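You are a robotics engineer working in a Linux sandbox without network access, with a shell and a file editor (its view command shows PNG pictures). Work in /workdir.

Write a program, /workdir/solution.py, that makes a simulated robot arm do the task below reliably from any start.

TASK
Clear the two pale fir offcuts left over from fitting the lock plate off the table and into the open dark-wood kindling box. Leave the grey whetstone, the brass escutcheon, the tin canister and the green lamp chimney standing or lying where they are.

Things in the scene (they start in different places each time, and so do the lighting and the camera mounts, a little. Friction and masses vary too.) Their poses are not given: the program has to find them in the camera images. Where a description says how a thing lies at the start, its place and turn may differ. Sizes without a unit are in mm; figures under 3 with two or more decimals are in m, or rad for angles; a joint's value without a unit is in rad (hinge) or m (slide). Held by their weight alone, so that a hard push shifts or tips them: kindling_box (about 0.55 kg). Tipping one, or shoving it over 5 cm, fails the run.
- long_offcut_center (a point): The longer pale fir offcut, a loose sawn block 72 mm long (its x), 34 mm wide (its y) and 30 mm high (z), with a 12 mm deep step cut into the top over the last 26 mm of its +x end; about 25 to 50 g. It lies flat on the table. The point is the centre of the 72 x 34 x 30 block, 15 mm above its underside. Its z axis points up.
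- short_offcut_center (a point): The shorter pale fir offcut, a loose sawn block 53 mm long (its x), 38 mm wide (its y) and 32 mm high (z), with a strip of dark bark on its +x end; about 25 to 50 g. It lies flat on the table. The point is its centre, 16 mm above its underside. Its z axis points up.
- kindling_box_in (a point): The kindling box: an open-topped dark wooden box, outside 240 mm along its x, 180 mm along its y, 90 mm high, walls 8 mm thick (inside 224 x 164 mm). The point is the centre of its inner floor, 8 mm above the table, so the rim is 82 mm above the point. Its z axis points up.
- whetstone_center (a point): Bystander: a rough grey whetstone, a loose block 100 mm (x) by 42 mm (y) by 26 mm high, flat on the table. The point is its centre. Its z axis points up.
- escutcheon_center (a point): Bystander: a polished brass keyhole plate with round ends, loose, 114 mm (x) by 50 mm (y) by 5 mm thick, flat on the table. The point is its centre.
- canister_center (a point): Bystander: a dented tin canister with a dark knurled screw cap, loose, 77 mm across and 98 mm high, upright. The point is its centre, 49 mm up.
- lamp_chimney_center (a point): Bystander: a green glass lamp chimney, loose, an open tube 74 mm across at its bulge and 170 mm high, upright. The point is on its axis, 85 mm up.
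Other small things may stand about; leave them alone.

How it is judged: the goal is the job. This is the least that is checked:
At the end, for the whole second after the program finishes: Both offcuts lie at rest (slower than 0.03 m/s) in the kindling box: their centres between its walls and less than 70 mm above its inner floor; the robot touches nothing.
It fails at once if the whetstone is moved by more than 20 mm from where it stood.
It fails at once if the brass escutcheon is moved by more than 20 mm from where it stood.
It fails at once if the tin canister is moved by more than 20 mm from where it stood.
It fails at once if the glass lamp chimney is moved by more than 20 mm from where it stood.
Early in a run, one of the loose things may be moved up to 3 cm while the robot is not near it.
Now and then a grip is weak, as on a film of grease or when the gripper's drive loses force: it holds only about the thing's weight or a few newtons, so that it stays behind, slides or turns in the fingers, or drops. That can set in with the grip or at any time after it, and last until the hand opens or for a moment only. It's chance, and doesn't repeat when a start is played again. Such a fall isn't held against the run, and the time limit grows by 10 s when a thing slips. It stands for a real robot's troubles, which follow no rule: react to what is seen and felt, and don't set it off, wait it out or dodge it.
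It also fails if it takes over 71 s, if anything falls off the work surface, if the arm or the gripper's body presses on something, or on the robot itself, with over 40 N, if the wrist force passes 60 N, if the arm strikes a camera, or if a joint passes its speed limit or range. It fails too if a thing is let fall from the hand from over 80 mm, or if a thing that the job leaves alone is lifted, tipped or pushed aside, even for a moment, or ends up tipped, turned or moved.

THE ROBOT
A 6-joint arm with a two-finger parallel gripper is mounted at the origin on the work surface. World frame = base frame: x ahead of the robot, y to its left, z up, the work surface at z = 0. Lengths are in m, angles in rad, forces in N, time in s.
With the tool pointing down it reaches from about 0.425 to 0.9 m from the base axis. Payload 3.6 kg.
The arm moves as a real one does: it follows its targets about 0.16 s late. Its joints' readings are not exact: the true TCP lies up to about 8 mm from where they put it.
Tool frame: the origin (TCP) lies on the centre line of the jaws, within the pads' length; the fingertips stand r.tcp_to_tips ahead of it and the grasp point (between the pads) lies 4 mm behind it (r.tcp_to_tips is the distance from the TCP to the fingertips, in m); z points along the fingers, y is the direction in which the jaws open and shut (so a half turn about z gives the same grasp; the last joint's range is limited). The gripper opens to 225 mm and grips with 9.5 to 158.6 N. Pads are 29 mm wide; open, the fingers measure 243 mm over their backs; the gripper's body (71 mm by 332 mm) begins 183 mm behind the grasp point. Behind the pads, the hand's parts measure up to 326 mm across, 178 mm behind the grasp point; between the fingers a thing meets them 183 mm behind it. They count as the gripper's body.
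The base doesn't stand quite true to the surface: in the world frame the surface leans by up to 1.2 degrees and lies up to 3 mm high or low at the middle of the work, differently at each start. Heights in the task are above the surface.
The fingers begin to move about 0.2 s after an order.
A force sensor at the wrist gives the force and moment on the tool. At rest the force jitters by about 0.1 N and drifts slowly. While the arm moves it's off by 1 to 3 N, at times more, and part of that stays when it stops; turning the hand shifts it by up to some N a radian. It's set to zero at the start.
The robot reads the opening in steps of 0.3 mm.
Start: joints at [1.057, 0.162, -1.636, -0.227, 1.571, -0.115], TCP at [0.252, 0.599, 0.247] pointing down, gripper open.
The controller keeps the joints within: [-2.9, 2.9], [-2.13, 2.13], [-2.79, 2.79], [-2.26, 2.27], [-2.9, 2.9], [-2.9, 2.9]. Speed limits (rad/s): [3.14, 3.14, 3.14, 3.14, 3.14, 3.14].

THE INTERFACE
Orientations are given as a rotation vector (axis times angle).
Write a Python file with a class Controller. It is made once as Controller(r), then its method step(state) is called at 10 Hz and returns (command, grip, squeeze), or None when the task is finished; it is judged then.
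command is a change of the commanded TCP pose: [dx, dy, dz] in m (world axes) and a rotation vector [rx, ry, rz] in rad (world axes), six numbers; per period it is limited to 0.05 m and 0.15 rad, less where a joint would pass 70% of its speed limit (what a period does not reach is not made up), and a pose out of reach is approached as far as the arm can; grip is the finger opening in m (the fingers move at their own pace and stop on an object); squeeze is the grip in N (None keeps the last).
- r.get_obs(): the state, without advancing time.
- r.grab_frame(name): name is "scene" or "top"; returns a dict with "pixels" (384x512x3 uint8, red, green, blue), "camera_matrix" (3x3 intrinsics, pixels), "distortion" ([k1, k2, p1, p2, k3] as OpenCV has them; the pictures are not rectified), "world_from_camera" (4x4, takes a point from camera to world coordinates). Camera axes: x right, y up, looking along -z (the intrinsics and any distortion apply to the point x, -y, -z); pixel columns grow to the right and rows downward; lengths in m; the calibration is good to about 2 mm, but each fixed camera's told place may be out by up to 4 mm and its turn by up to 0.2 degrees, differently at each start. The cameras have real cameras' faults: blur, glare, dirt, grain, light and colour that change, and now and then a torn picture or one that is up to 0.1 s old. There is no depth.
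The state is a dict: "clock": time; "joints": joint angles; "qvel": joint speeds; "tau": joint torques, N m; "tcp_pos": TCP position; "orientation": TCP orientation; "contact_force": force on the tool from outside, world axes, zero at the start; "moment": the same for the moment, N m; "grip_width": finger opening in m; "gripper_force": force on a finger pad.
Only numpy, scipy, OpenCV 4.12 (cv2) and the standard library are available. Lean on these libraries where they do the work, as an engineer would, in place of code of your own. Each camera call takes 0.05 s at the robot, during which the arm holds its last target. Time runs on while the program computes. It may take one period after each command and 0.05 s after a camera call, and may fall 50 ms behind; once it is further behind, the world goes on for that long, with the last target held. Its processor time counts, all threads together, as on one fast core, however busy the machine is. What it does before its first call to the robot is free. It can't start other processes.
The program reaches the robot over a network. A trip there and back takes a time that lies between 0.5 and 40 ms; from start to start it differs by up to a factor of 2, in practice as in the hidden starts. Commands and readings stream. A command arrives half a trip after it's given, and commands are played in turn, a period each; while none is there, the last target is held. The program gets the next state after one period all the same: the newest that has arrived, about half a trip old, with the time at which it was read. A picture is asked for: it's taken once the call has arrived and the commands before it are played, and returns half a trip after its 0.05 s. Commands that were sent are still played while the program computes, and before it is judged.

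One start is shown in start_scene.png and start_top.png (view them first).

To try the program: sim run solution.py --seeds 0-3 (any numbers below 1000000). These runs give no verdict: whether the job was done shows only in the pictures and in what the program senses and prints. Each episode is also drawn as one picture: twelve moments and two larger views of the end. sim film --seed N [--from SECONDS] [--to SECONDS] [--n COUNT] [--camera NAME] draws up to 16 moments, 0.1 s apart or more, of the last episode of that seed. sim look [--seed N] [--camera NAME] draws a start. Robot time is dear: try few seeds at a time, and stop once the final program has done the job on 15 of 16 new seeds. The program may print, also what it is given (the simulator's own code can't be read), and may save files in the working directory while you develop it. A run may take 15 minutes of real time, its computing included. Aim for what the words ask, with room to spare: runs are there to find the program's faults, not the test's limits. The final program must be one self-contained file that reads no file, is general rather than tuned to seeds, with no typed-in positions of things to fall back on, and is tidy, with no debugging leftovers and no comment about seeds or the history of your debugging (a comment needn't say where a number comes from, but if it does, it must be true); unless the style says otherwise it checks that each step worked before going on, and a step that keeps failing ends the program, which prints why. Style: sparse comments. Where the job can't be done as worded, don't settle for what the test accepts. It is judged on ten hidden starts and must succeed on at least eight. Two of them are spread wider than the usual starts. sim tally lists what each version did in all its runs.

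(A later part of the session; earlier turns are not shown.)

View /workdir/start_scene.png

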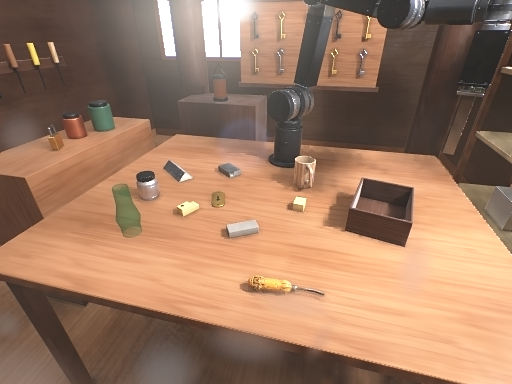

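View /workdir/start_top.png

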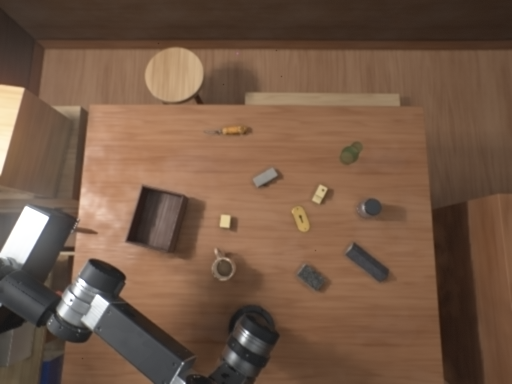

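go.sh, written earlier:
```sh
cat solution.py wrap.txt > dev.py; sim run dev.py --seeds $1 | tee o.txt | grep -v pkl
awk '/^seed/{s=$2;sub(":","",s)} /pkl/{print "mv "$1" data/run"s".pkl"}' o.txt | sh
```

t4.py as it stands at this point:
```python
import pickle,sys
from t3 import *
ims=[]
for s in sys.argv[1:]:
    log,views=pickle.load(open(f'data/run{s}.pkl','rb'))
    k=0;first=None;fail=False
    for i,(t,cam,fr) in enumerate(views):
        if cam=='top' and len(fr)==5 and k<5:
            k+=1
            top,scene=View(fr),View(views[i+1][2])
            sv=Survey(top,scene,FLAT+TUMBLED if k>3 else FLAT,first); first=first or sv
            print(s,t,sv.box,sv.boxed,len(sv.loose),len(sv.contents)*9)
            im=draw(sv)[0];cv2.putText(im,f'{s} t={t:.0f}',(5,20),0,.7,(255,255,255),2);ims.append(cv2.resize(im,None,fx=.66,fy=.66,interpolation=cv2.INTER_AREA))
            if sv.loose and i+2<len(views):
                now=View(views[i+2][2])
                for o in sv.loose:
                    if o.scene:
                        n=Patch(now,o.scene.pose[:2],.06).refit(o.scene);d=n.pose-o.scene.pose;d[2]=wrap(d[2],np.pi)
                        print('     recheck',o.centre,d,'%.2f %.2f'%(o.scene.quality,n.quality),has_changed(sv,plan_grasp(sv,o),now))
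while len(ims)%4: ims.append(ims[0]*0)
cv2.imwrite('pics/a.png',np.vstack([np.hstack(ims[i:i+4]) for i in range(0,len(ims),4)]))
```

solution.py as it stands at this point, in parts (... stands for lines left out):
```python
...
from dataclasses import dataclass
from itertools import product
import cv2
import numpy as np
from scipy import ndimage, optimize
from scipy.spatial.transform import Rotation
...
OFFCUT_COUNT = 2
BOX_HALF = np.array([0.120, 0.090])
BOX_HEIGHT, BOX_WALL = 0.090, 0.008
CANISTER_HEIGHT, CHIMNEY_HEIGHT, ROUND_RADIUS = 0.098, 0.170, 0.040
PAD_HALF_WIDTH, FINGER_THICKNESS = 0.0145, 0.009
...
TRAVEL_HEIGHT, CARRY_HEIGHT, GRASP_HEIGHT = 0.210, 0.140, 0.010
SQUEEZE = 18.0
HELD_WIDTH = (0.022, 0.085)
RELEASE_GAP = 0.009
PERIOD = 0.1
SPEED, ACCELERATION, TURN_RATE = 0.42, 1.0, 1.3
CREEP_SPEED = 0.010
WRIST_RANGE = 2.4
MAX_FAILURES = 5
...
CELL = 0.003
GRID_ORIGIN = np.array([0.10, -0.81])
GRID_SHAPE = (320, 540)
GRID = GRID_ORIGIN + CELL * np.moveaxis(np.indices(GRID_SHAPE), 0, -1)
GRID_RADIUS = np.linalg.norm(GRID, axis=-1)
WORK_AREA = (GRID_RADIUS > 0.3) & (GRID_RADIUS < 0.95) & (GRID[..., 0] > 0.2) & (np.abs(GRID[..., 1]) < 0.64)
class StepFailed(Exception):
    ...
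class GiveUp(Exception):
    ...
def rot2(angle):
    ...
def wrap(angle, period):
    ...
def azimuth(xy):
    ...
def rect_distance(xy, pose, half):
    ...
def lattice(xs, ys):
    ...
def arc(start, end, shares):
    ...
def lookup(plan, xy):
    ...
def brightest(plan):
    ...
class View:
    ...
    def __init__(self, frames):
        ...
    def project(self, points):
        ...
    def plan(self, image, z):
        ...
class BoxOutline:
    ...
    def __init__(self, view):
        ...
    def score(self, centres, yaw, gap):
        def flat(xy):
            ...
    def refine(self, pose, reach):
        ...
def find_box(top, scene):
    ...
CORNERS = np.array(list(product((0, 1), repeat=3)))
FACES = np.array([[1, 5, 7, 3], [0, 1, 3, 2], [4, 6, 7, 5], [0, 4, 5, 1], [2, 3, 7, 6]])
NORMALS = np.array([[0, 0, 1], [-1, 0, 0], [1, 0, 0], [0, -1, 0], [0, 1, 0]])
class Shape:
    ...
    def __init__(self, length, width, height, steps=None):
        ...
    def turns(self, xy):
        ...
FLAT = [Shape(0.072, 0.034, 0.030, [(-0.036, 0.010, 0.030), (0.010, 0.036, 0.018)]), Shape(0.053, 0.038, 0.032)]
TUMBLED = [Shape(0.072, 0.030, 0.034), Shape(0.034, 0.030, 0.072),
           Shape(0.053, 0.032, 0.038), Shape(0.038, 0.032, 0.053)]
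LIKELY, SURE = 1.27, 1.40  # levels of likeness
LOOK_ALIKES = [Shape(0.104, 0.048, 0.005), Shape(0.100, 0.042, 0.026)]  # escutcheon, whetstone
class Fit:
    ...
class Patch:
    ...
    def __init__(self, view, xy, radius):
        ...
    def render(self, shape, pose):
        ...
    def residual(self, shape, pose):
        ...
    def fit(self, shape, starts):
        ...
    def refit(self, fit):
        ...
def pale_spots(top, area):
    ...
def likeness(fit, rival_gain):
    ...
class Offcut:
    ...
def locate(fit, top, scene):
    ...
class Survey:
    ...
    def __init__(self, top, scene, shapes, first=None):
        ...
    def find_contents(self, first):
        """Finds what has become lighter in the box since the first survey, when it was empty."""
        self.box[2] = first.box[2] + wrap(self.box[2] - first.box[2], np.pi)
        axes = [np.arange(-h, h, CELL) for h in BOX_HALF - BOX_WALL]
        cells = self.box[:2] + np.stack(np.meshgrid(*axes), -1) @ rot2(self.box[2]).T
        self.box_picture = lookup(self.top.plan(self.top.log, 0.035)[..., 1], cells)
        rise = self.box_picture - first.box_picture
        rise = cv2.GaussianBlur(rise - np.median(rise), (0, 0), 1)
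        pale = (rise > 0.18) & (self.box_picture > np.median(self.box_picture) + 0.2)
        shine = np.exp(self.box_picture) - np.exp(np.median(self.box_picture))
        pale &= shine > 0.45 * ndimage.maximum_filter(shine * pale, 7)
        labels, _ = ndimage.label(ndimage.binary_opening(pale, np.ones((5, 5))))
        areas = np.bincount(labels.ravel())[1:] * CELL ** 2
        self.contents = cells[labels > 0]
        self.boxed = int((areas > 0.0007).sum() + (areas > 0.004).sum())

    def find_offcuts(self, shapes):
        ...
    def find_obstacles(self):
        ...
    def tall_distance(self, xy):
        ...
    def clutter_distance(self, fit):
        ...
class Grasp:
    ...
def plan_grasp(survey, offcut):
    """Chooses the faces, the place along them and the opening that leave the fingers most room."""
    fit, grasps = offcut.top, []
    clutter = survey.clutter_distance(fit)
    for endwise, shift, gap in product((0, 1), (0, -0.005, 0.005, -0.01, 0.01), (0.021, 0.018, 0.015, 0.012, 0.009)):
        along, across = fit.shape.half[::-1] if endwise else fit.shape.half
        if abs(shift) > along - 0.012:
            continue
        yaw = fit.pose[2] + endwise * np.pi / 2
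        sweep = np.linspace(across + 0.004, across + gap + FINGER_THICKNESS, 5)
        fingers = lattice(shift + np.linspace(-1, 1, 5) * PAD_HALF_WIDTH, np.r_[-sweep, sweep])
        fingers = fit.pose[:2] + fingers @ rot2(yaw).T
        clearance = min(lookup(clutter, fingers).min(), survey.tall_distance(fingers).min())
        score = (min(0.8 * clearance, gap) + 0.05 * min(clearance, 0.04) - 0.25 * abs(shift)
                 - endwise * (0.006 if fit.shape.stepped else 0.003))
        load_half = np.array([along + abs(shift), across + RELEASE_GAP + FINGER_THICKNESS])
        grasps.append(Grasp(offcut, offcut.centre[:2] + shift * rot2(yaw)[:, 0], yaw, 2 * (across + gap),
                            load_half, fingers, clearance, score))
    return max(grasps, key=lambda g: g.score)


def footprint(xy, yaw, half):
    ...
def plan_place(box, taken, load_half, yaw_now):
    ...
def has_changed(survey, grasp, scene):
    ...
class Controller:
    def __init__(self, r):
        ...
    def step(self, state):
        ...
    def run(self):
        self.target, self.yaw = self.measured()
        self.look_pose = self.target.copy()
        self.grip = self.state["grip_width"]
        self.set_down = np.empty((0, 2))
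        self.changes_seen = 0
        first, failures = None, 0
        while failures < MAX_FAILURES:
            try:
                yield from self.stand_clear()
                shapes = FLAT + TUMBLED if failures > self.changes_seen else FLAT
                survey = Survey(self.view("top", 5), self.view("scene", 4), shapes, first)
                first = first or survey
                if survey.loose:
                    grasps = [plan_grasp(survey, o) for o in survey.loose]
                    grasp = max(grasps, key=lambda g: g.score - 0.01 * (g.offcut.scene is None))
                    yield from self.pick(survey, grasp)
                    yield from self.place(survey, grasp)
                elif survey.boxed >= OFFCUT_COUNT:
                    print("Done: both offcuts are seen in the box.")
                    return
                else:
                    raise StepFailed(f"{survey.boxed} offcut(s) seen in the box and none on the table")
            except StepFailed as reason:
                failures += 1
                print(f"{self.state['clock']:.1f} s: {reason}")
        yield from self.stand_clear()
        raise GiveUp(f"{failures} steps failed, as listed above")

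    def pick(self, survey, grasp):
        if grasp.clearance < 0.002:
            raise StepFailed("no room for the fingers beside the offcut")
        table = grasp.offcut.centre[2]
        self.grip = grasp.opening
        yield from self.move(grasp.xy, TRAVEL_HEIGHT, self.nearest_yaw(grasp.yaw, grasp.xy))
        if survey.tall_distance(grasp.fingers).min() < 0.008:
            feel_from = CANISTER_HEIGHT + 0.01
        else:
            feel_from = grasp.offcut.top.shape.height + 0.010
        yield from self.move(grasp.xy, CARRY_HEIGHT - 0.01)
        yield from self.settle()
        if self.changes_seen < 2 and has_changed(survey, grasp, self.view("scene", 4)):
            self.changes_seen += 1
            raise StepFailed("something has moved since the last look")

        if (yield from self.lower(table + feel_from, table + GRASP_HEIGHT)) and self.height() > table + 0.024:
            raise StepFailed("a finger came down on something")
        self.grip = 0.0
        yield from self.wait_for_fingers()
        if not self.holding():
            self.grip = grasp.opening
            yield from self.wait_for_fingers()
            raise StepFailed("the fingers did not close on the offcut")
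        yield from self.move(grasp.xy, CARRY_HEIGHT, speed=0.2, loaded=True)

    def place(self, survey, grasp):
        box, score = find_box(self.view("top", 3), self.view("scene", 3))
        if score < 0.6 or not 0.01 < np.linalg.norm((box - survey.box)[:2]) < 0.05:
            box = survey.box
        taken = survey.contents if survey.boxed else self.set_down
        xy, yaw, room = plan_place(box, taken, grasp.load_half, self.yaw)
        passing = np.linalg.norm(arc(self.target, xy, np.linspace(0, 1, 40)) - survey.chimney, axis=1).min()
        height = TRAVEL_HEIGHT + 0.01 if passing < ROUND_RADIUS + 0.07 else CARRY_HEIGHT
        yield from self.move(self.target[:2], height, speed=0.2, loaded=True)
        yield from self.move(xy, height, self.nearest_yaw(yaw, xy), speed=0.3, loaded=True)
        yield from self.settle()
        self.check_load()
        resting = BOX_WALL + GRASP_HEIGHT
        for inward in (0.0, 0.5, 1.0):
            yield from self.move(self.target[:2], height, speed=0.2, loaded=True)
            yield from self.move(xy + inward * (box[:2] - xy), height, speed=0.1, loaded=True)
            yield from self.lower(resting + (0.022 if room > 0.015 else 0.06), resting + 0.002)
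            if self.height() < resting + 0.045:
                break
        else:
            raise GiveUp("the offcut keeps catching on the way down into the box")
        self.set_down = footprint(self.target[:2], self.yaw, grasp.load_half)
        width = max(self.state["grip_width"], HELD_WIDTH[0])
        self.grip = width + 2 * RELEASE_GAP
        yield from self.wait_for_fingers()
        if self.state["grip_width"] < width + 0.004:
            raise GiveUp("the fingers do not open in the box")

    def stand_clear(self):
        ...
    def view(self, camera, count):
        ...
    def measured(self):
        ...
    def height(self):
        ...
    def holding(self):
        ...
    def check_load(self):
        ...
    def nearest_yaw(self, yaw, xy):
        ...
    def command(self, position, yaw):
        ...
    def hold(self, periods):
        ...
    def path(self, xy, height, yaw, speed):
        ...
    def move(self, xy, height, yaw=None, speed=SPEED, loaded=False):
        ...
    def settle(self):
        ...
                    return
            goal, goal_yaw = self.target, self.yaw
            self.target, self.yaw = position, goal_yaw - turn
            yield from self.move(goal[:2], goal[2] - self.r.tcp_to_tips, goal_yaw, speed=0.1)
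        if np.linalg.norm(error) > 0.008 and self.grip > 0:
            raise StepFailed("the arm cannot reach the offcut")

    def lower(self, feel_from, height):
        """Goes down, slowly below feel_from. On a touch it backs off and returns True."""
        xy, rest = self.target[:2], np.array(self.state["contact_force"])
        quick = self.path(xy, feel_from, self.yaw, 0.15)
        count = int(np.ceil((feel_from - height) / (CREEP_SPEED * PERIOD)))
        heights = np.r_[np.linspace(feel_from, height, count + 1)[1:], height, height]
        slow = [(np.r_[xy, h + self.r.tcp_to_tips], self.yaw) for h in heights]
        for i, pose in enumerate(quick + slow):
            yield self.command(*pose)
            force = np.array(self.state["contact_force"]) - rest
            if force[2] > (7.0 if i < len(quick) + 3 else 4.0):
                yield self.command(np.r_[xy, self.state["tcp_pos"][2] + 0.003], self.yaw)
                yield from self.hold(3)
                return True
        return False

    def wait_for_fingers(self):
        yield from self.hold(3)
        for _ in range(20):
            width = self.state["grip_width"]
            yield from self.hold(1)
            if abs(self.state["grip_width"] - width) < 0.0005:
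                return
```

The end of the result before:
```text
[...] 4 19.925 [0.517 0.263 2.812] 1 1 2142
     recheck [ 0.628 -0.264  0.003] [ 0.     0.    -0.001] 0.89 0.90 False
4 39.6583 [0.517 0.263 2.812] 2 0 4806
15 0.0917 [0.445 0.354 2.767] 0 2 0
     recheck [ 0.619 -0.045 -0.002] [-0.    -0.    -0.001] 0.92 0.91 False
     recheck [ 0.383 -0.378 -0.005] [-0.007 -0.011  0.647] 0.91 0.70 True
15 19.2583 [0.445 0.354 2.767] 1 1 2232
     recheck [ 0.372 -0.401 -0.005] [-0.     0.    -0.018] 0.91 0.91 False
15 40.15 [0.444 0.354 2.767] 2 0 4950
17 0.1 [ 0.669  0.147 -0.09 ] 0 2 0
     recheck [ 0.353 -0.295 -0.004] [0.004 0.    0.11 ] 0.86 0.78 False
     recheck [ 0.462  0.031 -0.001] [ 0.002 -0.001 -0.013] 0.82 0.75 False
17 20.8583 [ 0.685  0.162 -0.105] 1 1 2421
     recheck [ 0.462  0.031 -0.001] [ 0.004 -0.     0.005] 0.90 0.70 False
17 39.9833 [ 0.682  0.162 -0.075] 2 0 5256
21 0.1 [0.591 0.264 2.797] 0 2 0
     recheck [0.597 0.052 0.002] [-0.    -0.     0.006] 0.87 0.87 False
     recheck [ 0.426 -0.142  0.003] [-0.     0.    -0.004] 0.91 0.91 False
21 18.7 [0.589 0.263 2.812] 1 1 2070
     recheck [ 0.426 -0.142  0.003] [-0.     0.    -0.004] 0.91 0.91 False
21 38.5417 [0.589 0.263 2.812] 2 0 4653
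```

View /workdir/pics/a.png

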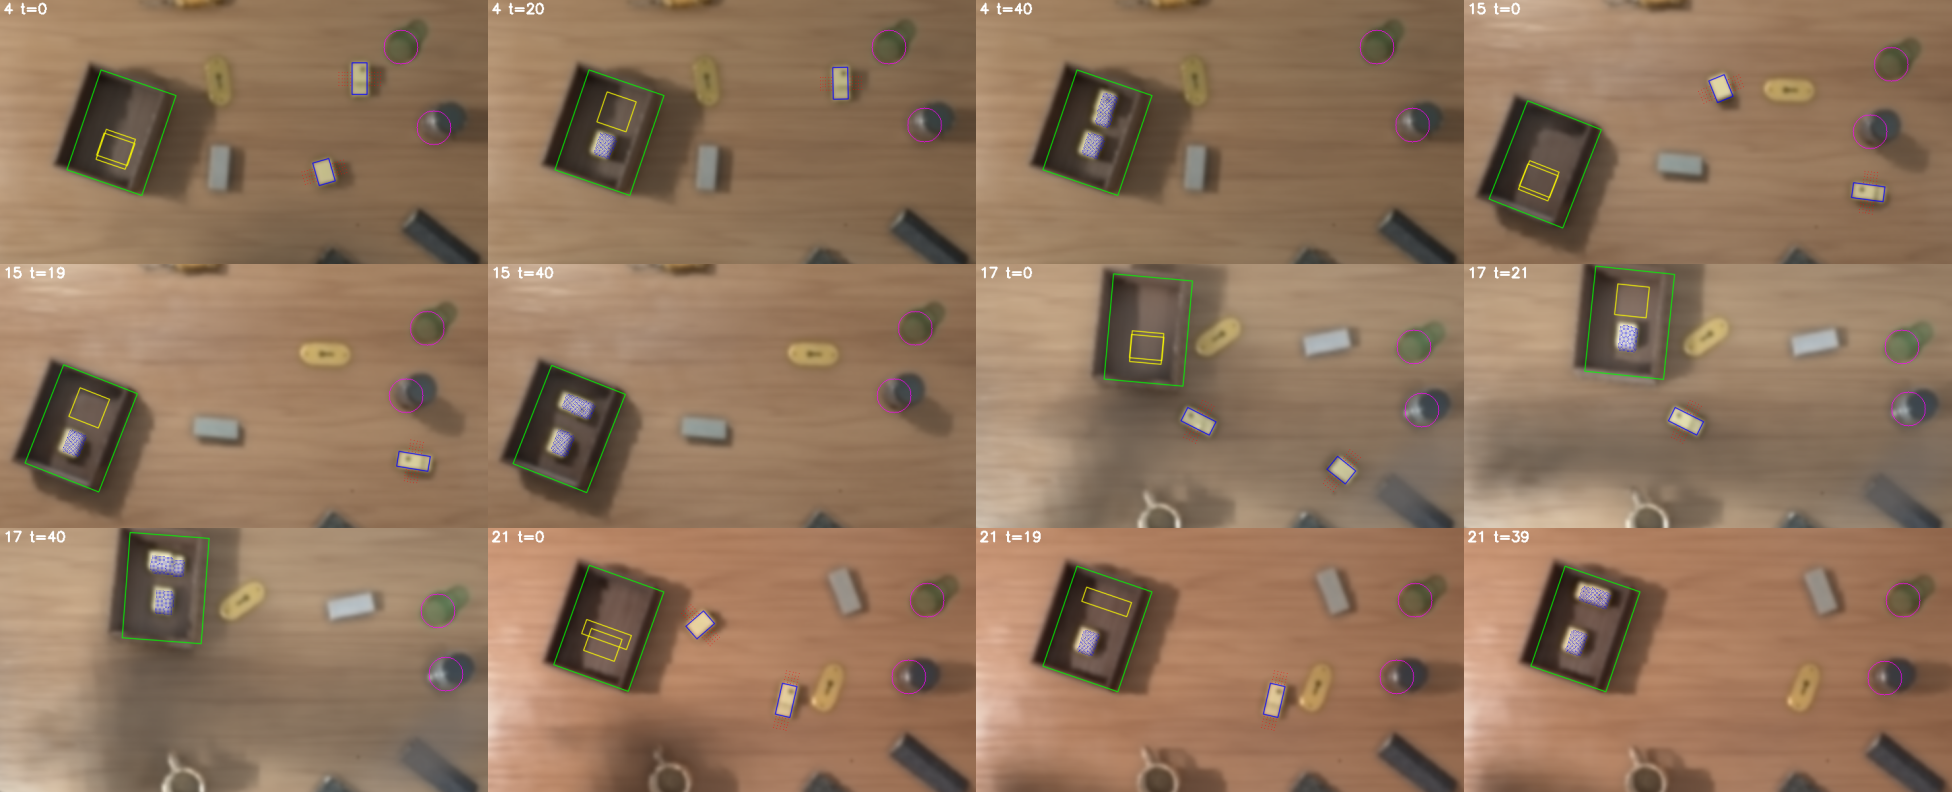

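```bash
cd /workdir; python3 - <<'E'
s=open('solution.py').read()
def rep(a,b):
    global s
    assert s.count(a)==1,a
    s=s.replace(a,b)
rep('''                survey = Survey(self.view("top", 5), self.view("scene", 4), shapes, first)
''','''                # The scene view comes first: any later move then shows in has_changed.
                scene = self.view("scene", 4)
                survey = Survey(self.view("top", 5), scene, shapes, first)
''')
rep('''    for endwise, shift, gap in product((0, 1), (0, -0.005, 0.005, -0.01, 0.01), (0.021, 0.018, 0.015, 0.012, 0.009)):''',
'''    for endwise, shift, gap in product((0, 1), np.linspace(-0.015, 0.015, 7), np.linspace(0.009, 0.021, 5)):''')
rep('''        if abs(shift) > along - 0.012:
            continue
''','''        overhang = max(abs(shift) + 0.012 - along, 0)
''')
rep('''        score = (min(0.8 * clearance, gap) + 0.05 * min(clearance, 0.04) - 0.25 * abs(shift)
                 - endwise * (0.006 if fit.shape.stepped else 0.003))
''','''        room = min(0.8 * clearance, gap) + 0.05 * min(clearance, 0.04) + 1.5 * min(clearance - 0.01, 0)
        score = room - 0.25 * abs(shift) - overhang - endwise * (0.006 if fit.shape.stepped else 0.003)
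''')
rep('''        yield from self.move(grasp.xy, TRAVEL_HEIGHT, self.nearest_yaw(grasp.yaw, grasp.xy))
        if survey.tall_distance(grasp.fingers).min() < 0.008:
            feel_from = CANISTER_HEIGHT + 0.01
        else:
            feel_from = grasp.offcut.top.shape.height + 0.010
''','''        yield from self.move(grasp.xy, TRAVEL_HEIGHT, self.nearest_yaw(grasp.yaw, grasp.xy))
        if abs(self.state["grip_width"] - grasp.opening) > 0.003:
            yield from self.wait_for_fingers()
        if abs(self.state["grip_width"] - grasp.opening) > 0.003:
            raise StepFailed("the fingers do not reach their opening")
''')
rep('''        if (yield from self.lower(table + feel_from, table + GRASP_HEIGHT)) and self.height() > table + 0.024:
''','''        beside_tall = survey.tall_distance(grasp.fingers).min() < 0.008
        feel_from = (CANISTER_HEIGHT if beside_tall else grasp.offcut.top.shape.height) + 0.010
        touched = yield from self.lower(table + feel_from, table + GRASP_HEIGHT)
        if touched and self.height() > table + 0.024:
''')
rep('''        yield from self.settle()
        self.check_load()
''','''        yield from self.settle()
''')
rep('''self.lower(resting + (0.022 if room > 0.015 else 0.06), resting + 0.002)''','''self.lower(resting + (0.03 if room > 0.015 else 0.06), resting + 0.002, loaded=True)''')
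rep('def lower(self, feel_from, height):','def lower(self, feel_from, height, loaded=False):')
rep('''                yield from self.hold(3)
                return True
''','''                yield from self.hold(3)
                return True
            if loaded:
                self.check_load()
''')
open('solution.py','w').write(s)
w=open('wrap.txt').read().replace('lower(s,a,b)','lower(s,a,b,**k)').replace('lower(a,b)','lower(a,b,**k)');open('wrap.txt','w').write(w)
t=open('t4.py').read().replace("View(views[i+1][2])","View(views[i-1][2])").replace("i+2","i+1");open('t4.py','w').write(t)
E
python3 - <<'E'
import pickle
from solution import *
log,views=pickle.load(open('data/run17.pkl','rb'))
for t,c,fr in views:
    print(t,c,BoxOutline(View(fr)).refine(np.array([.675,.155,-.09]),.03))
for s in (4,17):
  log,views=pickle.load(open(f'data/run{s}.pkl','rb'))
  print([ (round(st['clock'],1),st['contact_force'].round(1).tolist()) for st,c in log if np.linalg.norm(st['contact_force'])>3.5])
E
python3 t3.py | awk '{print $1,$3,$(NF-4),$(NF-2)}' | tr '\n' ';'
```

```bash
cd /workdir; sh go.sh 100-103; python3 t4.py 100 101 102 103
```

View /workdir/pics/a.png

```text
0.1 top (array([ 0.672,  0.146, -0.06 ]), np.float32(0.611387))
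0.1 scene (array([ 0.663,  0.146, -0.12 ]), np.float32(0.8037337))
4.975 scene (array([ 0.678,  0.164, -0.12 ]), np.float32(0.7425695))
11.0083 top (array([ 0.687,  0.161, -0.09 ]), np.float32(0.6424564))
11.0083 scene (array([ 0.678,  0.164, -0.12 ]), np.float32(0.7405243))
20.8583 top (array([ 0.69 ,  0.161, -0.09 ]), np.float32(0.63930094))
20.8583 scene (array([ 0.678,  0.161, -0.12 ]), np.float32(0.74562955))
24.9917 scene (array([ 0.678,  0.164, -0.12 ]), np.float32(0.76127774))
30.9333 top (array([ 0.69 ,  0.161, -0.09 ]), np.float32(0.6112001))
30.9333 scene (array([ 0.678,  0.164, -0.12 ]), np.float32(0.76580733))
39.9833 top (array([ 0.687,  0.161, -0.03 ]), np.float32(0.5883585))
39.9833 scene (array([ 0.675,  0.161, -0.12 ]), np.float32(0.73731434))
[(1.2, [-2.7, 2.5, 1.2]), (1.3, [-2.6, 3.0, -0.3]), (3.9, [-0.7, 0.6, 3.9]), (13.0, [-0.9, 4.0, 0.2]), (16.4, [-3.1, -0.2, 10.9]), (16.5, [-2.6, -0.2, 11.0]), (16.6, [3.1, 1.7, 7.8]), (16.7, [2.8, 1.4, 8.8]), (16.8, [2.8, 1.6, 9.3]), (16.9, [3.0, 1.7, 9.5]), (17.0, [2.9, 1.7, 9.4]), (19.7, [-3.1, 2.4, 0.1]), (19.8, [-3.0, 2.8, 1.4]), (20.8, [-3.4, 1.9, 0.6]), (23.8, [0.2, -0.5, 4.0]), (23.9, [-0.0, 0.2, 3.9]), (29.8, [-0.8, 1.0, -4.2]), (37.3, [-1.4, 0.4, -4.0]), (39.4, [-2.4, 3.0, 0.7]), (39.5, [-3.0, 2.1, -0.0])]
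[(1.2, [-2.6, 2.7, -1.3]), (1.3, [-3.1, 1.8, 1.1]), (1.4, [-3.7, 2.2, 0.4]), (1.5, [-2.8, 2.3, 0.0]), (4.3, [-0.5, 0.2, 4.3]), (11.7, [-2.9, -2.5, 0.8]), (13.7, [0.7, 3.6, 0.3]), (16.9, [-1.6, 0.2, 7.1]), (17.0, [-1.4, 0.1, 9.8]), (17.1, [-1.0, 0.2, 9.9]), (17.2, [3.8, -0.4, 18.0]), (17.3, [3.4, -0.4, 15.8]), (17.4, [3.0, -0.6, 15.6]), (17.5, [3.5, -0.5, 15.5]), (19.2, [2.3, -3.4, 0.3]), (19.3, [1.7, -3.5, 0.5]), (31.5, [-2.1, -2.6, 1.5]), (31.6, [-3.4, -0.8, -0.5]), (37.1, [-1.9, 0.2, -4.6]), (38.2, [1.8, -2.8, 2.5]), (38.3, [2.3, -2.6, 1.5])]
0 0.56 0.076 0.073;1 0.58 0.076 0.073;2 0.46 0.080 0.055;3 0.54 0.076 0.058;4 0.56 0.076 0.034;5 0.53 0.076 0.086;6 0.46 0.080 0.054;7 0.46 0.076 0.069;8 0.56 0.076 0.076;9 0.55 0.080 0.035;10 0.57 0.076 0.065;11 0.61 0.076 0.089;12 0.52 0.076 0.030;13 0.53 0.076 0.053;14 0.57 0.080 0.037;15 0.61 0.076 0.051;16 0.52 0.076 0.034;17 0.54 0.076 0.054;18 0.50 0.076 0.041;19 0.54 0.076 0.049;20 0.49 0.076 0.074;21 0.56 0.114 0.044;22 0.47 0.080 0.050;23 0.48 0.076 0.079;
```

```text
seed 100: ran (48.92 s, 1.48 s of it while the program computed)
  peaks (forces smoothed over 0.04 s; joint_speed as a share of its limit): {'wrist_N': 4.59, 'joint_speed': 0.34}
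  printed:
    0.1 pick [ 0.627 -0.11  -0.001] half [0.0265 0.019 ] open 0.080 clr 0.094 boxed 0 loose 2 scene True
    4.5 s: something has moved since the last look
    8.0 pick [ 0.608 -0.102 -0.001] half [0.0265 0.019 ] open 0.080 clr 0.091 boxed 0 loose 2 scene True
    17.0 lowered touch False h 0.0098 w 0.0801 f 0.0
    18.6 lifted w 0.0380 f 17.9
    24.9 lowered touch False h 0.0206 w 0.0380 f 17.9
    28.1 pick [0.457 0.082 0.   ] half [0.036 0.017] open 0.076 clr 0.122 boxed 1 loose 1 scene True
    36.0 lowered touch False h 0.0107 w 0.0761 f 0.0
    37.6 lifted w 0.0340 f 8.8
    43.6 lowered touch False h 0.0206 w 0.0340 f 8.8
    Done: both offcuts are seen in the box.
seed 101: ran (41.81 s, 0.95 s of it while the program computed)
  peaks (forces smoothed over 0.04 s; joint_speed as a share of its limit): {'wrist_N': 4.25, 'joint_speed': 0.43}
  printed:
    0.1 pick [ 0.418 -0.233 -0.   ] half [0.0265 0.019 ] open 0.080 clr 0.114 boxed 0 loose 2 scene True
    9.3 lowered touch False h 0.0101 w 0.0801 f 0.0
    10.9 lifted w 0.0380 f 18.0
    17.5 lowered touch False h 0.0206 w 0.0380 f 18.0
    20.8 pick [ 0.431  0.042 -0.002] half [0.036 0.017] open 0.076 clr 0.074 boxed 1 loose 1 scene True
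    28.9 lowered touch False h 0.0085 w 0.0761 f 0.0
    30.5 lifted w 0.0340 f 18.0
    36.3 lowered touch False h 0.0206 w 0.0340 f 18.0
    Done: both offcuts are seen in the box.
seed 102: ran (40.18 s, 1.13 s of it while the program computed)
  peaks (forces smoothed over 0.04 s; joint_speed as a share of its limit): {'wrist_N': 18.29, 'joint_speed': 0.42}
  printed:
    0.1 pick [0.437 0.006 0.001] half [0.0265 0.019 ] open 0.080 clr 0.167 boxed 0 loose 2 scene True
    8.6 lowered touch False h 0.0121 w 0.0801 f 0.0
    10.2 lifted w 0.0380 f 18.0
    16.4 lowered touch True h 0.0239 w 0.0380 f 18.0
    19.3 pick [0.66  0.012 0.001] half [0.036 0.017] open 0.076 clr 0.114 boxed 1 loose 1 scene True
    27.4 lowered touch False h 0.0118 w 0.0761 f 0.0
    29.0 lifted w 0.0340 f 4.4
    35.0 lowered touch False h 0.0207 w 0.0340 f 4.4
    Done: both offcuts are seen in the box.
seed 103: ran (51.61 s, 1.32 s of it while the program computed)
  peaks (forces smoothed over 0.04 s; joint_speed as a share of its limit): {'wrist_N': 4.55, 'joint_speed': 0.33}
  printed:
    0.1 pick [ 0.57  -0.34  -0.001] half [0.0265 0.019 ] open 0.080 clr 0.034 boxed 0 loose 2 scene True
    4.9 s: something has moved since the last look
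    9.0 pick [ 0.585 -0.319 -0.001] half [0.0265 0.019 ] open 0.080 clr 0.026 boxed 0 loose 2 scene True
    18.4 lowered touch False h 0.0095 w 0.0801 f 0.0
    20.0 lifted w 0.0380 f 18.0
    27.0 lowered touch False h 0.0206 w 0.0380 f 18.0
    30.3 pick [0.531 0.011 0.   ] half [0.036 0.017] open 0.076 clr 0.026 boxed 1 loose 1 scene False
    38.5 lowered touch False h 0.0106 w 0.0761 f 0.0
    40.1 lifted w 0.0340 f 18.0
    46.1 lowered touch False h 0.0206 w 0.0340 f 18.0
    Done: both offcuts are seen in the box.
seed 100 drawn, picture: /workdir/pics/film_36_100.png
seed 101 drawn, picture: /workdir/pics/film_36_101.png
seed 102 drawn, picture: /workdir/pics/film_36_102.png
seed 103 drawn, picture: /workdir/pics/film_36_103.png
4 run
100 0.1 [0.591 0.32  2.767] 0 2 0
     recheck [ 0.627 -0.11  -0.001] [-0.02   0.008  0.023] 0.90 0.89 True
     recheck [0.457 0.082 0.   ] [-0.001 -0.001  0.015] 0.85 0.87 False
100 7.9833 [0.583 0.323 2.752] 0 2 0
     recheck [ 0.608 -0.102 -0.001] [-0.    0.    0.01] 0.92 0.90 False
     recheck [ 0.457  0.081 -0.   ] [-0.001  0.    -0.056] 0.85 0.88 False
100 28.125 [0.58  0.326 2.797] 1 1 2007
     recheck [0.457 0.082 0.   ] [-0.001 -0.001 -0.015] 0.81 0.90 False
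100 46.8667 [0.58  0.326 2.797] 2 0 4806
101 0.1 [0.58  0.216 0.03 ] 0 2 0
     recheck [ 0.418 -0.233 -0.   ] [0.002 0.    0.013] 0.90 0.89 False
     recheck [ 0.454  0.057 -0.002] [-0.019 -0.015 -0.021] 0.85 0.75 True
101 20.7833 [0.58  0.216 0.03 ] 1 1 2070
     recheck [ 0.431  0.042 -0.002] [ 0.001 -0.     0.01 ] 0.84 0.78 False
101 39.8 [0.581 0.216 0.03 ] 2 0 4941
102 0.1 [0.463 0.339 3.015] 0 2 0
     recheck [0.437 0.006 0.001] [-0.    -0.001  0.032] 0.85 0.83 False
     recheck [0.682 0.017 0.002] [-0.02  -0.005  0.019] 0.83 0.79 True
102 19.2667 [0.463 0.335 2.955] 1 1 2070
     recheck [0.66  0.012 0.001] [ 0.    -0.    -0.001] 0.80 0.78 False
102 38.1083 [0.461 0.338 3.015] 2 0 4851
103 0.0917 [0.597 0.273 0.284] 0 2 0
     recheck [ 0.57  -0.34  -0.001] [-0.016  0.011 -0.22 ] 0.82 0.65 True
103 9.0 [0.597 0.273 0.284] 0 2 0
     recheck [ 0.585 -0.319 -0.001] [-0.001  0.    -0.022] 0.84 0.86 False
103 30.3167 [0.597 0.273 0.284] 1 1 2313
103 49.5083 [0.597 0.273 0.284] 2 0 5130
```

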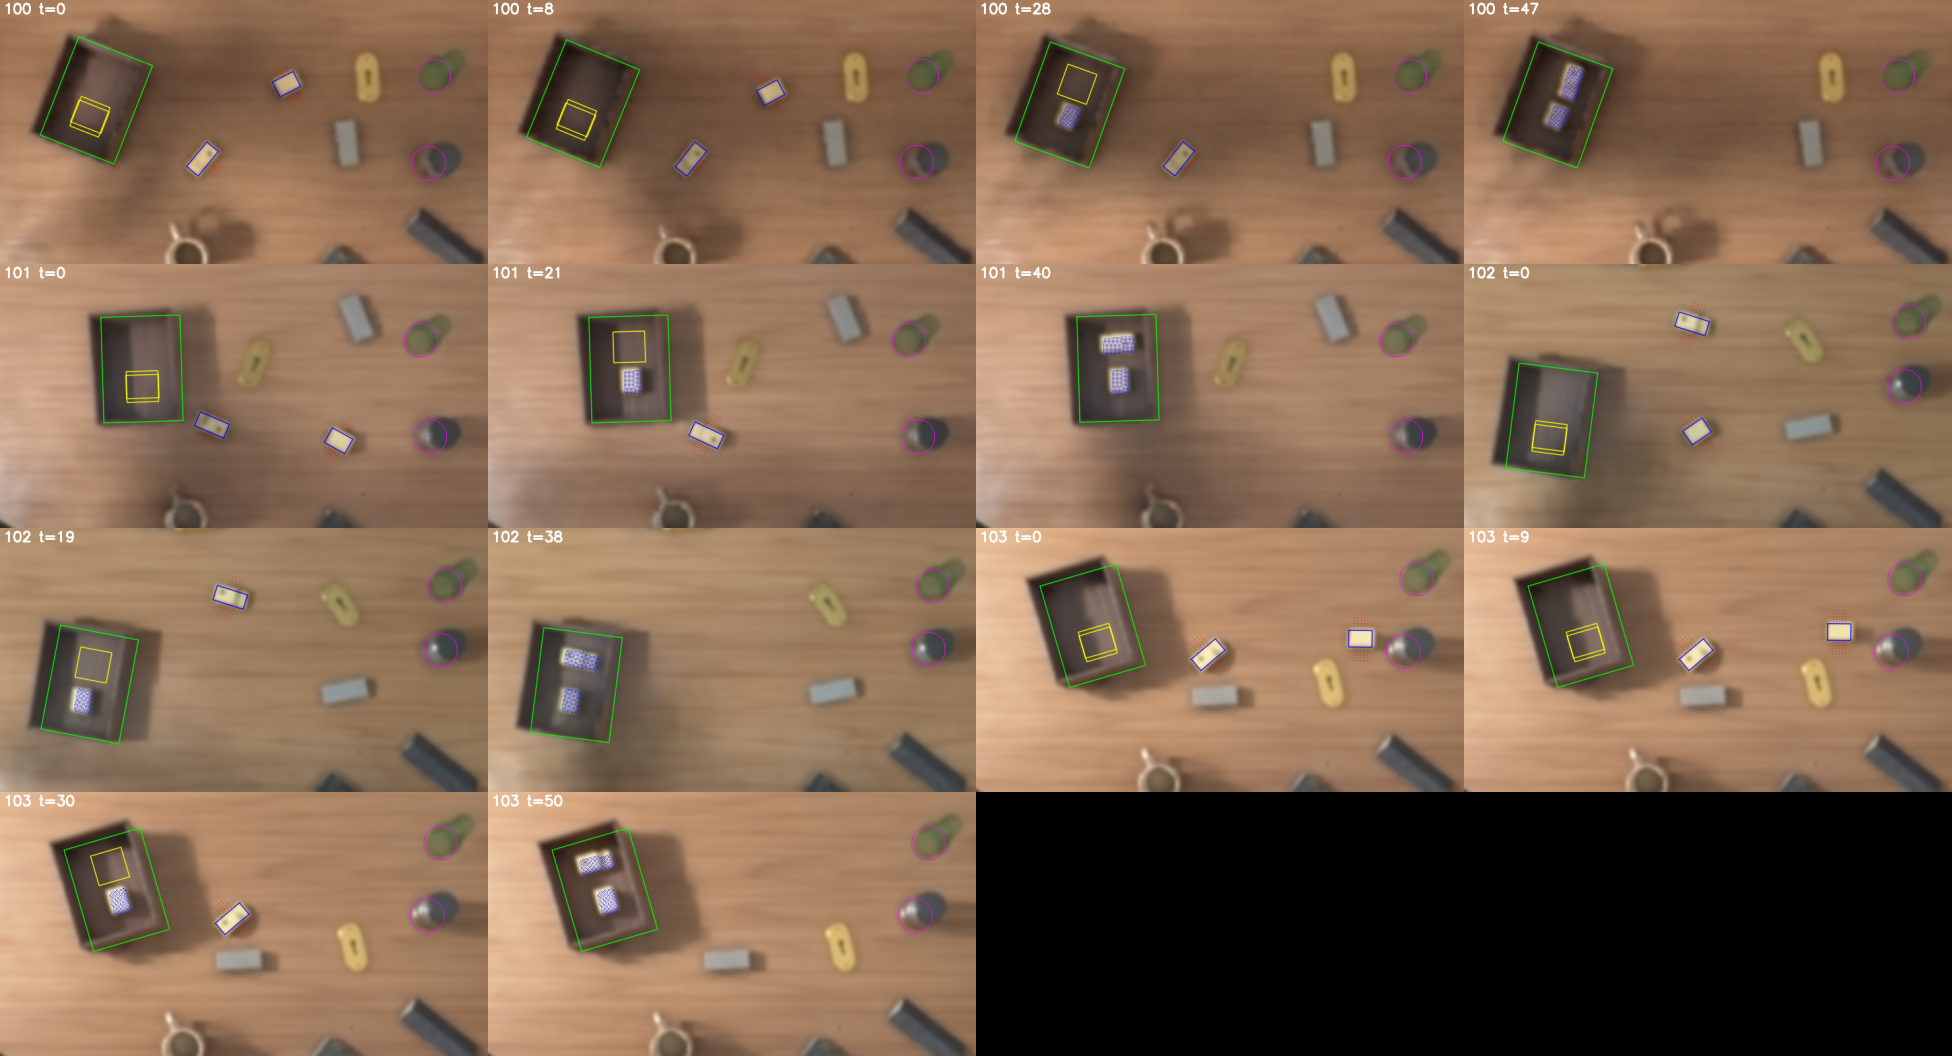

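```bash
cd /workdir; python3 - <<'E'
import pickle,numpy as np
for s,a,b in ((100,36,38.2),(102,27.4,29.2)):
  log,_=pickle.load(open(f'data/run{s}.pkl','rb'))
  print([(round(st['clock'],1),round(st['grip_width']*1e3,1),round(st['gripper_force'],1)) for st,c in log if a<st['clock']<b])
for s,a,b in ((17,16.4,18.2),(102,15.5,17.2)):
  log,_=pickle.load(open(f'data/run{s}.pkl','rb'))
  for st,c in log:
    if a<st['clock']<b: print(round(st['clock'],1),st['tcp_pos'].round(4),st['contact_force'].round(1),round(st['grip_width'],4),c[0][2].round(4))
E
```

```text
[(36.0, 76.1, 0.0), (36.1, 76.1, 0.0), (36.2, 76.1, 0.0), (36.3, 68.6, 0.0), (36.4, 55.8, 0.0), (36.5, 42.6, 0.0), (36.6, 34.3, 18.0), (36.7, 34.3, 18.0), (36.8, 34.0, 8.7), (36.9, 34.0, 8.8), (37.0, 34.0, 8.8), (37.1, 34.0, 8.8), (37.2, 34.0, 8.8), (37.3, 34.0, 8.8), (37.4, 34.0, 8.8), (37.5, 34.0, 8.8), (37.6, 34.0, 8.8), (38.2, 34.0, 8.8)]
[(27.5, 76.1, 0.0), (27.6, 76.1, 0.0), (27.7, 68.6, 0.0), (27.8, 55.8, 0.3), (27.9, 42.6, 0.0), (28.0, 34.0, 18.1), (28.1, 34.0, 18.0), (28.2, 34.0, 18.0), (28.3, 34.0, 18.0), (28.4, 34.0, 18.0), (28.5, 34.0, 5.8), (28.6, 34.0, 4.4), (28.7, 34.0, 4.4), (28.8, 34.0, 4.4), (28.9, 34.0, 4.4), (29.0, 34.0, 4.4)]
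16.5 [0.6439 0.1679 0.035 ] [ 0.4  0.1 -0.1] 0.038 -0.001
16.6 [0.6439 0.1679 0.0341] [ 0.2  0.3 -0.3] 0.038 -0.001
16.7 [0.6439 0.1679 0.0331] [0.2 0.2 0. ] 0.038 -0.001
16.8 [0.6439 0.1679 0.032 ] [0.4 0.1 0.1] 0.038 -0.001
16.9 [0.6442 0.168  0.0314] [-1.6  0.2  7.1] 0.038 0.0054
17.0 [0.6449 0.1681 0.0314] [-1.4  0.1  9.8] 0.038 0.0
17.1 [0.6449 0.1681 0.0314] [-1.   0.2  9.9] 0.038 0.0
17.2 [0.6447 0.168  0.0313] [ 3.8 -0.4 18. ] 0.038 0.0
17.3 [0.6443 0.168  0.0313] [ 3.4 -0.4 15.8] 0.038 0.0
17.4 [0.6442 0.168  0.0313] [ 3.  -0.6 15.6] 0.038 0.0
17.5 [0.6442 0.168  0.0313] [ 3.5 -0.5 15.5] 0.038 0.0
17.6 [0.6428 0.1678 0.0303] [ 0.4 -0.4  0.7] 0.0455 0.0
17.7 [0.6418 0.1676 0.0301] [-0.   0.2 -0.3] 0.0543 0.0
17.8 [0.6417 0.1676 0.0312] [0.4 0.1 0.5] 0.0558 0.0
17.9 [0.6417 0.1676 0.0321] [0.3 0.1 0.6] 0.0561 0.0044
18.0 [0.6416 0.1676 0.0328] [-0.   0.5 -1.2] 0.0561 0.0131
18.1 [0.6421 0.1677 0.0363] [ 0.9 -0.2 -1.9] 0.0561 0.0219
18.2 [0.6426 0.1678 0.0459] [ 0.9 -1.  -2.5] 0.0561 0.0262
15.6 [0.4234 0.3445 0.035 ] [ 0.1 -0.   0.2] 0.038 -0.001
15.7 [0.4234 0.3444 0.034 ] [ 0.3  0.2 -0.2] 0.038 -0.001
15.8 [0.4234 0.3445 0.0331] [ 0.1  0.2 -0.2] 0.038 -0.001
15.9 [0.4234 0.3445 0.0321] [0.1 0.  0.5] 0.038 -0.001
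16.0 [0.4242 0.345  0.0319] [-3.8 -2.  14.5] 0.038 0.0059
16.1 [0.4248 0.3454 0.0319] [-4.  -1.5 15. ] 0.038 0.0
16.2 [0.4244 0.3451 0.0319] [2.7 1.  8.7] 0.038 0.0
16.3 [0.4232 0.3443 0.0319] [ 2.8  1.3 10.3] 0.038 0.0
16.4 [0.4228 0.3441 0.0319] [ 3.   1.5 10.5] 0.038 0.0
16.5 [0.4227 0.344  0.0319] [ 3.1  1.5 10.6] 0.038 0.0
16.6 [0.4227 0.344  0.0319] [ 3.   1.3 10.9] 0.038 0.0
16.7 [0.4215 0.3433 0.031 ] [0.4 0.4 0.8] 0.0452 0.0
16.8 [0.4208 0.3429 0.0312] [0.2 0.1 0.3] 0.0543 0.0
16.9 [0.4208 0.3429 0.032 ] [0.2 0.  0.2] 0.0558 0.0
17.0 [0.4215 0.3433 0.0332] [ 0.2 -0.   0.3] 0.0561 0.0044
17.1 [0.4223 0.3438 0.0344] [ 0.1  0.2 -0.4] 0.0561 0.0131
17.2 [0.4226 0.344  0.0377] [ 0.2 -0.2 -2. ] 0.0561 0.0218
```

```bash
cd /workdir; python3 - <<'E'
s=open('solution.py').read()
def rep(a,b):
    global s
    assert s.count(a)==1,a
    s=s.replace(a,b)
rep('self.state["tcp_pos"][2] + 0.003]','self.state["tcp_pos"][2] + 0.006]')
rep('''        labels, _ = ndimage.label(ndimage.binary_opening(pale, np.ones((5, 5))))
        areas = np.bincount(labels.ravel())[1:] * CELL ** 2
        self.contents = cells[labels > 0]
''','''        pale = ndimage.binary_opening(pale, np.ones((5, 5)))
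        labels, _ = ndimage.label(ndimage.binary_dilation(pale, iterations=2))
        areas = np.bincount(labels[pale]) * CELL ** 2
        self.contents = cells[pale]
''')
open('solution.py','w').write(s)
E
cat > drop.txt <<'E'

_B2=Controller
class Controller(_B2):
    n=0; k=0
    def step(s,st):
        c=super().step(st)
        if c is not None and s.n==0 and st['gripper_force']>3 and np.hypot(*c[0][:2])>.015: 
            s.k+=1
            if s.k==4: s.n=1
        if 0<s.n<=3 and c is not None:
            s.n+=1; c=(c[0],.06,c[2])
        return c
E
cat solution.py wrap.txt drop.txt > droptest.py; sim run droptest.py --seeds 7,16 | tee o.txt;awk '/^seed/{s=$2;sub(":","",s)} /pkl/{print "mv "$1" data/run"s".pkl"}' o.txt | sh; python3 t4.py 7 16
```

View /workdir/pics/a.png

```text
seed 7: ran (47.53 s, 3.11 s of it while the program computed)
  peaks (forces smoothed over 0.04 s; joint_speed as a share of its limit): {'wrist_N': 11.85, 'joint_speed': 0.42}
  printed:
    0.1 pick [ 0.523 -0.047  0.   ] half [0.0265 0.019 ] open 0.080 clr 0.041 boxed 0 loose 2 scene True
    4.4 s: something has moved since the last look
    7.7 pick [ 0.522 -0.195  0.   ] half [0.036 0.017] open 0.076 clr 0.079 boxed 0 loose 2 scene True
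    16.4 lowered touch False h 0.0108 w 0.0761 f 0.0
    17.9 lifted w 0.0340 f 18.0
    19.7 s: the offcut slipped from the fingers
    22.1 pick [ 0.543 -0.049 -0.   ] half [0.0265 0.019 ] open 0.095 clr 0.024 boxed 0 loose 1 scene True
    31.6 lowered touch False h 0.0106 w 0.0950 f 0.0
    33.2 lifted w 0.0541 f 17.9
    40.0 lowered touch True h 0.0257 w 0.0541 f 18.0
    42.9 s: 1 offcut(s) seen in the box and none on the table
    44.0 s: 1 offcut(s) seen in the box and none on the table
    45.1 s: 1 offcut(s) seen in the box and none on the table
    Giving up: 5 steps failed, as listed above.
    /workdir/data/r126994244.pkl
seed 16: ran (64.77 s, 1.56 s of it while the program computed)
  peaks (forces smoothed over 0.04 s; joint_speed as a share of its limit): {'wrist_N': 5.07, 'joint_speed': 0.4}
  printed:
    0.1 pick [ 0.606 -0.137 -0.001] half [0.036 0.017] open 0.076 clr 0.033 boxed 0 loose 2 scene True
    4.5 s: something has moved since the last look
    8.1 pick [ 0.606 -0.108 -0.001] half [0.036 0.017] open 0.076 clr 0.063 boxed 0 loose 2 scene True
    16.8 lowered touch False h 0.0092 w 0.0761 f 0.0
    18.4 lifted w 0.0340 f 18.0
    20.1 s: the offcut slipped from the fingers
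    22.5 pick [ 0.686  0.07  -0.003] half [0.036 0.015] open 0.072 clr 0.030 boxed 0 loose 2 scene True
    31.2 lowered touch False h 0.0079 w 0.0721 f 0.0
    32.8 lifted w 0.0315 f 16.9
    38.5 lowered touch False h 0.0206 w 0.0315 f 16.9
    41.8 pick [ 0.487 -0.244 -0.001] half [0.0265 0.019 ] open 0.095 clr 0.028 boxed 1 loose 1 scene True
    50.8 lowered touch False h 0.0095 w 0.0950 f 0.0
    52.4 lifted w 0.0541 f 18.0
    59.1 lowered touch False h 0.0206 w 0.0541 f 18.0
    Done: both offcuts are seen in the box.
    /workdir/data/r128678476.pkl
seed 7 drawn, picture: /workdir/pics/film_38_7.png
seed 16 drawn, picture: /workdir/pics/film_38_16.png
2 run
7 0.0917 [0.441 0.338 2.94 ] 0 2 0
     recheck [ 0.523 -0.047  0.   ] [ 0.023  0.008 -0.008] 0.90 0.89 True
     recheck [ 0.522 -0.195  0.   ] [-0.     0.001 -0.011] 0.93 0.90 False
7 7.6917 [0.439 0.335 2.94 ] 0 2 0
     recheck [ 0.545 -0.039  0.   ] [0. 0. 0.] 0.89 0.89 False
     recheck [ 0.522 -0.195  0.   ] [-0.     0.    -0.007] 0.93 0.93 False
7 22.125 [0.439 0.335 2.94 ] 0 1 0
     recheck [ 0.543 -0.049 -0.   ] [0.    0.    0.001] 0.77 0.78 False
7 42.8833 [0.439 0.335 2.94 ] 1 0 2331
7 44.0167 [0.439 0.335 2.94 ] 1 0 2331
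16 0.1 [0.643 0.261 3.015] 0 2 0
     recheck [ 0.487 -0.244 -0.001] [-0.001  0.001 -0.038] 0.93 0.89 False
     recheck [ 0.606 -0.137 -0.001] [ 0.001  0.03  -0.109] 0.95 0.86 True
16 8.0583 [0.643 0.263 3.   ] 0 2 0
     recheck [ 0.487 -0.244 -0.001] [-0.001  0.001  0.001] 0.93 0.89 False
     recheck [ 0.606 -0.108 -0.001] [0. 0. 0.] 0.94 0.95 False
16 22.5 [0.643 0.263 3.015] 0 2 0
     recheck [ 0.487 -0.244 -0.001] [ 0.002  0.001 -0.032] 0.93 0.93 False
     recheck [0.685 0.072 0.   ] [-0.     0.     0.004] 0.87 0.87 False
16 41.7667 [0.643 0.263 3.   ] 1 1 2205
     recheck [ 0.487 -0.244 -0.001] [0. 0. 0.] 0.93 0.94 False
16 62.6833 [0.643 0.263 3.   ] 2 0 4392
```

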